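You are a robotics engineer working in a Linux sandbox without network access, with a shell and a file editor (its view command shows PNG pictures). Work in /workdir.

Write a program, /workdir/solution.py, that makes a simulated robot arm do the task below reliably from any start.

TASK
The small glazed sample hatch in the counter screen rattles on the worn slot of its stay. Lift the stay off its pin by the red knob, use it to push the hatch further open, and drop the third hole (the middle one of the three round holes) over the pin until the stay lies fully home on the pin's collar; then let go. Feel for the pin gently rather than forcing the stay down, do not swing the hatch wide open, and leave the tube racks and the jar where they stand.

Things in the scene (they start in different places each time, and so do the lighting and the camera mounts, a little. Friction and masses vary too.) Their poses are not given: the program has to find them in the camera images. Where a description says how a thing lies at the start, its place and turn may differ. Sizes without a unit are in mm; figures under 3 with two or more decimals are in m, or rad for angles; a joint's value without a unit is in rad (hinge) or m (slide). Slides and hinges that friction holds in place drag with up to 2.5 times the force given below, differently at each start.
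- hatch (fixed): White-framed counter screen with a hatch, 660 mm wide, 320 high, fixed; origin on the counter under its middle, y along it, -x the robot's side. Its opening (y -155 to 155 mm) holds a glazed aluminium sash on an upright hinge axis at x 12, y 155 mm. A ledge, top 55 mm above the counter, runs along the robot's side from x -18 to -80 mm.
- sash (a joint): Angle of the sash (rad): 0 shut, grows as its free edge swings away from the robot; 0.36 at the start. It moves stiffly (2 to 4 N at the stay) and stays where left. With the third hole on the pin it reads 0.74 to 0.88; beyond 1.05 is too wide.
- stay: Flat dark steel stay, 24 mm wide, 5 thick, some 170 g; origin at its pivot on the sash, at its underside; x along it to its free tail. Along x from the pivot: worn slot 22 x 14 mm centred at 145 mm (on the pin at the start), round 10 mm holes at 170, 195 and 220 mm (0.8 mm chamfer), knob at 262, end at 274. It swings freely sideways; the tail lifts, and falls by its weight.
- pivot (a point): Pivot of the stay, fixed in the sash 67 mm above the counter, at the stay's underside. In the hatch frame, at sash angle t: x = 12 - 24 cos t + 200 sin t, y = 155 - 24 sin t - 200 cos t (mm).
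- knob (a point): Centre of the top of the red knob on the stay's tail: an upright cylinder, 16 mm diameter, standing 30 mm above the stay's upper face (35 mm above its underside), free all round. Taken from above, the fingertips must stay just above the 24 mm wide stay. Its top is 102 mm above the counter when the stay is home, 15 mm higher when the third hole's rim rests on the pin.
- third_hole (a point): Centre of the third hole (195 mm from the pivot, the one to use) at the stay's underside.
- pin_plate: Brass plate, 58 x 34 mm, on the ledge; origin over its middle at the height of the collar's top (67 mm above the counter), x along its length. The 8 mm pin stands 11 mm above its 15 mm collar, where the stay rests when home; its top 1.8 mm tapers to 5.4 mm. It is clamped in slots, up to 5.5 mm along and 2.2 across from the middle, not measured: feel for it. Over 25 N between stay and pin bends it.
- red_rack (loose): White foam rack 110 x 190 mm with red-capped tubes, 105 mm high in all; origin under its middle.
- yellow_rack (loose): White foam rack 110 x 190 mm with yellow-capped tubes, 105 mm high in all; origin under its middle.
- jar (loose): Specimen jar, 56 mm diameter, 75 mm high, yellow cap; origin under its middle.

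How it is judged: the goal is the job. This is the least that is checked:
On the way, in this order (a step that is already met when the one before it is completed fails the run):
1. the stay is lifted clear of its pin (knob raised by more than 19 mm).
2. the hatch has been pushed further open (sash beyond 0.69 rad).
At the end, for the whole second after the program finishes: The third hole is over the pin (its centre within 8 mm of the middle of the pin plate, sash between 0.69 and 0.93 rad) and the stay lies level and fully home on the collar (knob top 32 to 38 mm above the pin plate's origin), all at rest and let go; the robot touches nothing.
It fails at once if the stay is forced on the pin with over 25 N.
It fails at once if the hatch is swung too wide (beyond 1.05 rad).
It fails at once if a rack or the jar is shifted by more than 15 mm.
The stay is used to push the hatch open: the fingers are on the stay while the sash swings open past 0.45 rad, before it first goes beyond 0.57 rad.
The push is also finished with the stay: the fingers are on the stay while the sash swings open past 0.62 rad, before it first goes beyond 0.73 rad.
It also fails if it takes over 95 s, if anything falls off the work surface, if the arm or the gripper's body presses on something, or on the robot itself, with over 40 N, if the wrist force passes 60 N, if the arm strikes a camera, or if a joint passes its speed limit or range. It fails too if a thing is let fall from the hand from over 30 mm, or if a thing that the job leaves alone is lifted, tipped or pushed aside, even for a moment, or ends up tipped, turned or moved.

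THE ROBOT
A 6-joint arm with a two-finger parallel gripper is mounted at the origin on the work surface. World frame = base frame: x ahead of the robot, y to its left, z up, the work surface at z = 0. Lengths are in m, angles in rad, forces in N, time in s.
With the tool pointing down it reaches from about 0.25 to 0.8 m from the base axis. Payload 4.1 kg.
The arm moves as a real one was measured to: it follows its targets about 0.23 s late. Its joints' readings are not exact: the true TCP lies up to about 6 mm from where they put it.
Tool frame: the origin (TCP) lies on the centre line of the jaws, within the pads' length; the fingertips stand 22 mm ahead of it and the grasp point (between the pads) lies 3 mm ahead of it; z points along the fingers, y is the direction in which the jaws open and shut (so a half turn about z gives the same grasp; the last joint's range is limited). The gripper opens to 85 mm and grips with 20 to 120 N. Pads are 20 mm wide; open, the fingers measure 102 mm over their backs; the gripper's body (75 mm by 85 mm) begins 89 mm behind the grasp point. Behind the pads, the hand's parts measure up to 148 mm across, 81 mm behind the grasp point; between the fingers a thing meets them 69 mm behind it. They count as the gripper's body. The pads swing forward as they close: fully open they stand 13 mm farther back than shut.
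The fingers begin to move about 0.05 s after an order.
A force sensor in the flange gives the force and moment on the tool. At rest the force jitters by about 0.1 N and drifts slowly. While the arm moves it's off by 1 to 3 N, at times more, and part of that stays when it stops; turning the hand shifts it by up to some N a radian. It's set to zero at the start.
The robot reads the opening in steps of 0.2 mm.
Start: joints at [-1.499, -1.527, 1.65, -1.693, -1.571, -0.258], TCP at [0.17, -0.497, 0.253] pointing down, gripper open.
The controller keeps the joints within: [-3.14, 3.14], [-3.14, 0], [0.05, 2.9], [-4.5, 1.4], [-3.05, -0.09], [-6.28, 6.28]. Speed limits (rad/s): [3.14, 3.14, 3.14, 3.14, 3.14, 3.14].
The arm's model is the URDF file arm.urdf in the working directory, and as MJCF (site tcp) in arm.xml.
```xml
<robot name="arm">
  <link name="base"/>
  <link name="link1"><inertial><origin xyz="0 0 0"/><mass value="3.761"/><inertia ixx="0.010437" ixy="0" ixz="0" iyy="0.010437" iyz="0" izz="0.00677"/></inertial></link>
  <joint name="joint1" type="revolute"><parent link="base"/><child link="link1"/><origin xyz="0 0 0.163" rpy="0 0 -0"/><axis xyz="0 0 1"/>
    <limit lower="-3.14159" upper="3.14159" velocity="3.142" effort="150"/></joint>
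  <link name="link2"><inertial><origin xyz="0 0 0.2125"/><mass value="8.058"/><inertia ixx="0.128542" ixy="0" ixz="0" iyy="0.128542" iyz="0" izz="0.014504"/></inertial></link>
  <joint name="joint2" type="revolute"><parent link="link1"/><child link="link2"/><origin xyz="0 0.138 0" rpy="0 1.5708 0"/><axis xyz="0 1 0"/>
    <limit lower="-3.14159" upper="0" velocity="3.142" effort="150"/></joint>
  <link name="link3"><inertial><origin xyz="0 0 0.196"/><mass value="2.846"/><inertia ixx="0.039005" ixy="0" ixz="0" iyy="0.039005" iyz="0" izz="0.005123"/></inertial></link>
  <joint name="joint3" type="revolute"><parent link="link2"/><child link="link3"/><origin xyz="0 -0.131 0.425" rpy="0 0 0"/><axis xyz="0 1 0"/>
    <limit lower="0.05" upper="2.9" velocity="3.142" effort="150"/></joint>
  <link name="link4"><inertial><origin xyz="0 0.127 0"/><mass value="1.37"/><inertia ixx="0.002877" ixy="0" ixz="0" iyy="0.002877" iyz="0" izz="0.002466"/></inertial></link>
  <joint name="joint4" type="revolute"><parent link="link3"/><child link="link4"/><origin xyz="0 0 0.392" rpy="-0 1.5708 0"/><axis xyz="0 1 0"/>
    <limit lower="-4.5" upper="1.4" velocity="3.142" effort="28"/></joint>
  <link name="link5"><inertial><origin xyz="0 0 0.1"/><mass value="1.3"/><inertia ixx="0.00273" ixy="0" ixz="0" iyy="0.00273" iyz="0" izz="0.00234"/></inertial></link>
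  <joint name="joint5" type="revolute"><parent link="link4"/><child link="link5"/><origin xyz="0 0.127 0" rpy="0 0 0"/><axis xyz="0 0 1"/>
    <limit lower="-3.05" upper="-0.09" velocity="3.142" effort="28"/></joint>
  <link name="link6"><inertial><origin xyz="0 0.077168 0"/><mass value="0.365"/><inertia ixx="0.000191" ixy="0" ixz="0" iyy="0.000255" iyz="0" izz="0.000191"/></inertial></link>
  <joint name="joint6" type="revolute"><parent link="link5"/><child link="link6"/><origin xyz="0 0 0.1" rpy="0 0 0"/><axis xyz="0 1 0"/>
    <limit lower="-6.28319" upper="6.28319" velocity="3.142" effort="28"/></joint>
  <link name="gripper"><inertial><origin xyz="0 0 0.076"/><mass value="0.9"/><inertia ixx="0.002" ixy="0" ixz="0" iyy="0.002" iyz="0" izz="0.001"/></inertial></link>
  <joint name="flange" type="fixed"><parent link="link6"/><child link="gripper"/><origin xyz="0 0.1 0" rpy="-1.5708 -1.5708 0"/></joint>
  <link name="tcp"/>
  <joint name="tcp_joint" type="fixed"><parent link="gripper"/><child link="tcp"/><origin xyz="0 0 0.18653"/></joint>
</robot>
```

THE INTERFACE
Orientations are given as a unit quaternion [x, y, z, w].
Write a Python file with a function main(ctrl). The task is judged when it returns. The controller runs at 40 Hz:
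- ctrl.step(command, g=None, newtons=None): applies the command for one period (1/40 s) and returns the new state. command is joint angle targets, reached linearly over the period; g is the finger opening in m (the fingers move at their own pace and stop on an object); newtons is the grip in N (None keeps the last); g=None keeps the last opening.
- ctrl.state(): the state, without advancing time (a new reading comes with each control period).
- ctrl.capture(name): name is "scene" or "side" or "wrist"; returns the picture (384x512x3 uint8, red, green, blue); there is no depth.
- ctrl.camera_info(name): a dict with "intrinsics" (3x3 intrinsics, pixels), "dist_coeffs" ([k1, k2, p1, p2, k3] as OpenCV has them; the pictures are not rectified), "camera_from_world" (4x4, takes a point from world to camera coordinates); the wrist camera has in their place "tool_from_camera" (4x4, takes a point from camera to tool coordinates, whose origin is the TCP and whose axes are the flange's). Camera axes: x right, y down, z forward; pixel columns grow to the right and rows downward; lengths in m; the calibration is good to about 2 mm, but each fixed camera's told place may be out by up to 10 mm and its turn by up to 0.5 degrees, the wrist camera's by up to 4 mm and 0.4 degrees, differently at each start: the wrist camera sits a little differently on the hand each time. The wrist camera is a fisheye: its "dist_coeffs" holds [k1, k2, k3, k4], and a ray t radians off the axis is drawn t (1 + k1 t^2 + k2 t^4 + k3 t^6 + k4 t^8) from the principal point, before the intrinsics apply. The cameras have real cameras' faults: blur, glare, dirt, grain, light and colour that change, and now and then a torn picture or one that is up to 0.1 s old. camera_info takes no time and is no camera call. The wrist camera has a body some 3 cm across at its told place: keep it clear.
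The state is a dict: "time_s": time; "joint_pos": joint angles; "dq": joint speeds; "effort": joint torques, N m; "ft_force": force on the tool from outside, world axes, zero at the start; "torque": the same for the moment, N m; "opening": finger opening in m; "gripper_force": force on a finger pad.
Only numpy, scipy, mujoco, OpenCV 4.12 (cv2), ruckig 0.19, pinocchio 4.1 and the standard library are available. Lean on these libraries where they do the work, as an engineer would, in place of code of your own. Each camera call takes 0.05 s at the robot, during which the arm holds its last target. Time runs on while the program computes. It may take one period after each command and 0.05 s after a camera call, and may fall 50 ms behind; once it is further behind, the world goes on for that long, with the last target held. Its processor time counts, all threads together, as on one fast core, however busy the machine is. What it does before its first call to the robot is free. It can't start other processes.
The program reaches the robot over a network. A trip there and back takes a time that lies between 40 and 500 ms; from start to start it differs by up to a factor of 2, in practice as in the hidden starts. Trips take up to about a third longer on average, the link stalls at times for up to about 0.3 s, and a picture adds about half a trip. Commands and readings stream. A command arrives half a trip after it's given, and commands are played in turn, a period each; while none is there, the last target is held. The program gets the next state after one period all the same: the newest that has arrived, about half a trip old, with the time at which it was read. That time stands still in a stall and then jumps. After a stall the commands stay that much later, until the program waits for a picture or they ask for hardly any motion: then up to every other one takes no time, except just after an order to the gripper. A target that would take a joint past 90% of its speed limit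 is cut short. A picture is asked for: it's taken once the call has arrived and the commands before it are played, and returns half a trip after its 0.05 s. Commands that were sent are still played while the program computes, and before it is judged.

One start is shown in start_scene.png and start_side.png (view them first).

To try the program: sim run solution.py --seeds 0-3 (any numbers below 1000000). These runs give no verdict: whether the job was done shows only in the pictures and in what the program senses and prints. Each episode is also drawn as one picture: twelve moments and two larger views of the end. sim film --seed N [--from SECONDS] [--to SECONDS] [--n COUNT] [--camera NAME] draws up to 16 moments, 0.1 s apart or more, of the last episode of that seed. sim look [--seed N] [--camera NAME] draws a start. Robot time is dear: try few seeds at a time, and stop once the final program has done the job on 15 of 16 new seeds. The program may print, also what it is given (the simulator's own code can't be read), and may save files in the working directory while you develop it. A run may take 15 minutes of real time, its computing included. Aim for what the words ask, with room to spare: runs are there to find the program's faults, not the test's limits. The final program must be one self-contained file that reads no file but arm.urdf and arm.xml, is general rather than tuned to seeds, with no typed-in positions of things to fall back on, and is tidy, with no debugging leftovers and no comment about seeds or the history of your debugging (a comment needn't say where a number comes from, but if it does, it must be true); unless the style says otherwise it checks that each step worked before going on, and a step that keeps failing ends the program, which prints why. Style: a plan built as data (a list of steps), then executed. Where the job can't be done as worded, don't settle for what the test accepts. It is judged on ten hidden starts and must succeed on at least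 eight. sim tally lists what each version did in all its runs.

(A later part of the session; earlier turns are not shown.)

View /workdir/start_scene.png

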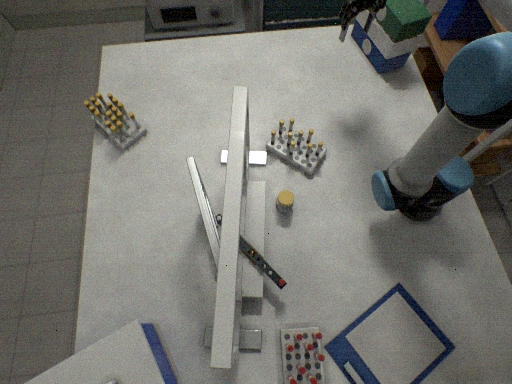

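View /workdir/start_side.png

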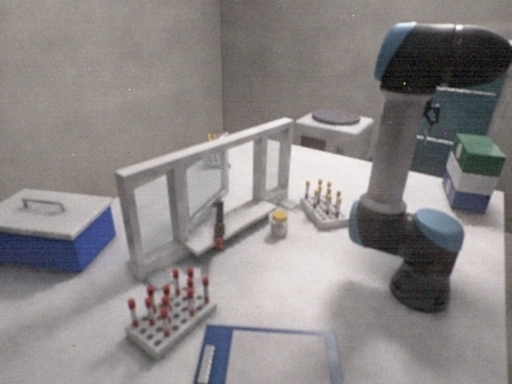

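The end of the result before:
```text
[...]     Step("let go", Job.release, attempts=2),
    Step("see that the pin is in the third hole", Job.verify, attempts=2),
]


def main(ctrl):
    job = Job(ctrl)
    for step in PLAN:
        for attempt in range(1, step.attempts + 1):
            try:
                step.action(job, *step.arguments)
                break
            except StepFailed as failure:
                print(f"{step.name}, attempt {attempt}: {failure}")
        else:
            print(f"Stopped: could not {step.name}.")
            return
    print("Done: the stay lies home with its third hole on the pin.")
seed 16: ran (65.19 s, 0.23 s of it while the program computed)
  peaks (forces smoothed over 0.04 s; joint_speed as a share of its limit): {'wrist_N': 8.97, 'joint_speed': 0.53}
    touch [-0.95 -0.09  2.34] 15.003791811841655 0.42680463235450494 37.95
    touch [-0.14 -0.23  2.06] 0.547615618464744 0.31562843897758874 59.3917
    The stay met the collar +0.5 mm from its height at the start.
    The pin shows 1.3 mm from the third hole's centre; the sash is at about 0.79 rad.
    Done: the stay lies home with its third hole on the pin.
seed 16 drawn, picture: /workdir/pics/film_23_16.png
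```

```bash
cd /workdir; sim run solution.py --seeds 101-108 | grep -v drawn
```

```text
seed 101: ran (56.88 s, 0.2 s of it while the program computed)
  peaks (forces smoothed over 0.04 s; joint_speed as a share of its limit): {'wrist_N': 6.48, 'joint_speed': 0.52}
  printed:
    The stay met the collar +0.5 mm from its height at the start.
    The pin shows 0.7 mm from the third hole's centre; the sash is at about 0.79 rad.
    Done: the stay lies home with its third hole on the pin.
seed 102: ran (61.38 s, 0.23 s of it while the program computed)
  peaks (forces smoothed over 0.04 s; joint_speed as a share of its limit): {'wrist_N': 9.39, 'joint_speed': 0.53}
  printed:
    The stay met the collar +0.4 mm from its height at the start.
    The pin shows 1.0 mm from the third hole's centre; the sash is at about 0.79 rad.
    Done: the stay lies home with its third hole on the pin.
seed 103: ran (58.5 s, 0.17 s of it while the program computed)
  peaks (forces smoothed over 0.04 s; joint_speed as a share of its limit): {'wrist_N': 6.48, 'joint_speed': 0.52}
  printed:
    The stay met the collar +0.3 mm from its height at the start.
    The pin shows 0.3 mm from the third hole's centre; the sash is at about 0.83 rad.
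    Done: the stay lies home with its third hole on the pin.
seed 104: ran (57.53 s, 0.21 s of it while the program computed)
  peaks (forces smoothed over 0.04 s; joint_speed as a share of its limit): {'wrist_N': 8.75, 'joint_speed': 0.53}
  printed:
    The stay met the collar +0.6 mm from its height at the start.
    The pin shows 1.5 mm from the third hole's centre; the sash is at about 0.78 rad.
    Done: the stay lies home with its third hole on the pin.
seed 105: ran (53.03 s, 0.17 s of it while the program computed)
  peaks (forces smoothed over 0.04 s; joint_speed as a share of its limit): {'wrist_N': 8.31, 'joint_speed': 0.52}
  printed:
    line the third hole up with the pin, attempt 1: the stay's outline does not fit the picture
    line the third hole up with the pin, attempt 2: the stay's outline does not fit the picture
    Stopped: could not line the third hole up with the pin.
seed 106: ran (57.95 s, 0.17 s of it while the program computed)
  peaks (forces smoothed over 0.04 s; joint_speed as a share of its limit): {'wrist_N': 5.15, 'joint_speed': 0.52}
  printed:
    The stay met the collar +0.4 mm from its height at the start.
    The pin shows 0.3 mm from the third hole's centre; the sash is at about 0.84 rad.
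    Done: the stay lies home with its third hole on the pin.
seed 107: ran (55.7 s, 0.18 s of it while the program computed)
  peaks (forces smoothed over 0.04 s; joint_speed as a share of its limit): {'wrist_N': 9.14, 'joint_speed': 0.52}
  printed:
    The stay met the collar +0.5 mm from its height at the start.
    The pin shows 0.4 mm from the third hole's centre; the sash is at about 0.81 rad.
    Done: the stay lies home with its third hole on the pin.
seed 108: ran (9.88 s, 0.05 s of it while the program computed)
  peaks (forces smoothed over 0.04 s; joint_speed as a share of its limit): {'wrist_N': 1.38, 'joint_speed': 0.52}
  printed:
    find the stay from close by, attempt 1: no red knob on a dark stay is in the picture
    find the stay from close by, attempt 2: no red knob on a dark stay is in the picture
    find the stay from close by, attempt 3: no red knob on a dark stay is in the picture
    find the stay from close by, attempt 4: no red knob on a dark stay is in the picture
    Stopped: could not find the stay from close by.
8 run
```

```bash
cd /workdir; mv d/r_* d/old; sim run run_dev.py --seeds 105,108; python3 -c "
import pickle,glob,cv2,numpy as np
L=[]
for f in sorted(glob.glob('d/r_*')):
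    r=pickle.load(open(f,'rb')); print(f,len(r['im']))
    ids=(0,1,2) if len(r['im'])<8 else (6,8,-1)
    L.append(np.hstack([r['im'][i][2][...,::-1] for i in ids]))
cv2.imwrite('m1.png',np.vstack(L))
"
```

View /workdir/m1.png

```text
seed 105: ran (53.03 s, 0.17 s of it while the program computed)
  peaks (forces smoothed over 0.04 s; joint_speed as a share of its limit): {'wrist_N': 8.31, 'joint_speed': 0.52}
  printed:
    spot the knob 0.0
    move over the knob 5.85
    fit [59 11 13]
    find the stay from close by 6.2333
    fit [13  2 13]
    fit [14  2 13]
    fit [30  2 13]
    surprise 5.163199800136584
    fit [38 11 13]
    surprise 2.606697068069766
    fit [48 11 13]
    surprise 1.4326096293346822
    fit [56 11 13]
    surprise 0.2784603884987784
    cal [  -3.7   -1.6  -15.5   -2.4   -3.     0.6   -0.5   -2.    -2.5   16.1  128.9 1071.2] 0.9884393063583815
    pin [150.   0.  11.] 0.8720231205224991
    survey the stay and the pin 15.8417
    fit [47 11 13]
    surprise 0.09118417649559878
    take the knob 21.45
    fit [56 30  0]
    surprise 0.2657390912536943
    lift the stay off the pin 24.575
    fit [24 11  0]
    fit [26 11  0]
    surprise 6.912130168450693
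    push the hatch open 32.8417
    fit [25 15  0]
    surprise 1.5687543562014261
    miss 1.578171120508259 sash 0.7867682766777988 grip [259.99  -7.51  34.21]
    fit [26 11  0]
    surprise 1.9148374238754677
    miss 1.9242308543955868 sash 0.7950589235702434 grip [259.8  -10.73  34.23]
    fit [20 11  0]
    fit [21 11  0]
    fit [21 11  0]
    line the third hole up with the pin, attempt 1: the stay's outline does not fit the picture
    fit [20 11  0]
    fit [19 11  0]
    fit [18 11  0]
    line the third hole up with the pin, attempt 2: the stay's outline does not fit the picture
    Stopped: could not line the third hole up with the pin.
    d/r_117_1348.pkl
seed 108: ran (9.88 s)
  peaks (forces smoothed over 0.04 s; joint_speed as a share of its limit): {'wrist_N': 1.32, 'joint_speed': 0.52}
  printed:
    spot the knob 0.0
    move over the knob 6.2417
    find the stay from close by, attempt 1: no red knob on a dark stay is in the picture
    find the stay from close by, attempt 2: no red knob on a dark stay is in the picture
    find the stay from close by, attempt 3: no red knob on a dark stay is in the picture
    find the stay from close by, attempt 4: no red knob on a dark stay is in the picture
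    Stopped: could not find the stay from close by.
    d/r_101_1381.pkl
seed 105 drawn, picture: /workdir/pics/film_33_105.png
seed 108 drawn, picture: /workdir/pics/film_33_108.png
2 run
d/r_101_1381.pkl 5
d/r_117_1348.pkl 20
```

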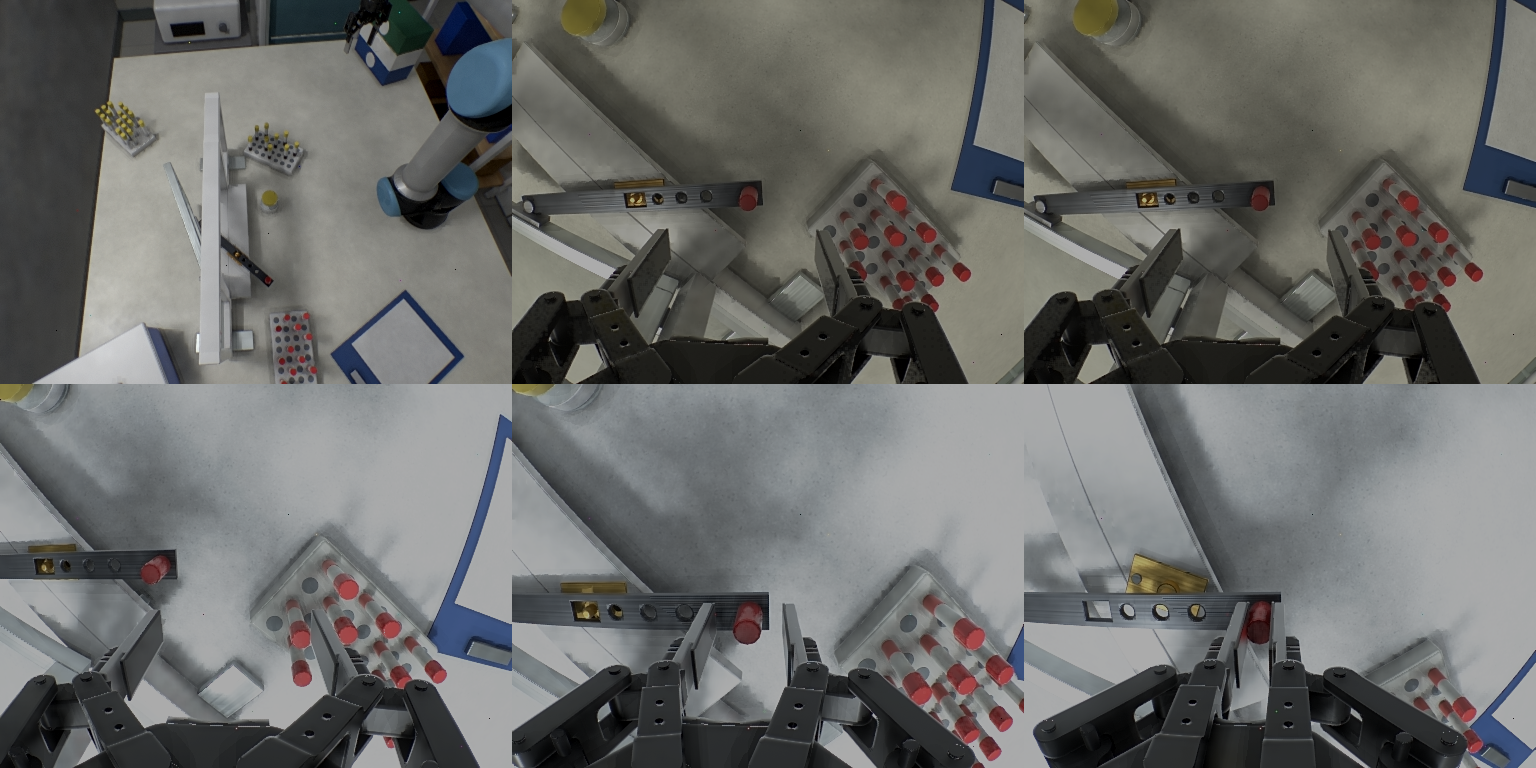

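```bash
cd /workdir; python3 -c "
import pickle,cv2,numpy as np
L=[]
for f,ids in (('101_1381',(1,)),('117_1348',(1,7,8,10,11))):
    r=pickle.load(open(f'd/r_{f}.pkl','rb'))
    for i in ids:
        y=165 if i==1 else 180 if i==7 else 195
        c=r['im'][i][2][y:y+56,0:280,::-1]; c=(255*(c/ np.percentile(c,99.5)).clip(0,1)).astype(np.uint8)
        L.append(cv2.resize(c,None,fx=5,fy=5,interpolation=cv2.INTER_CUBIC))
cv2.imwrite('m1.png',np.vstack(L))
cv2.imwrite('m2.png',cv2.resize(np.hstack([r['im'][i][2][:260,100:330,::-1] if i<5 else r['im'][i][2][:260,:280,::-1] for i in (2,5)]),None,fx=3,fy=3,interpolation=cv2.INTER_CUBIC))
"
```

View /workdir/m1.png

View /workdir/m2.png

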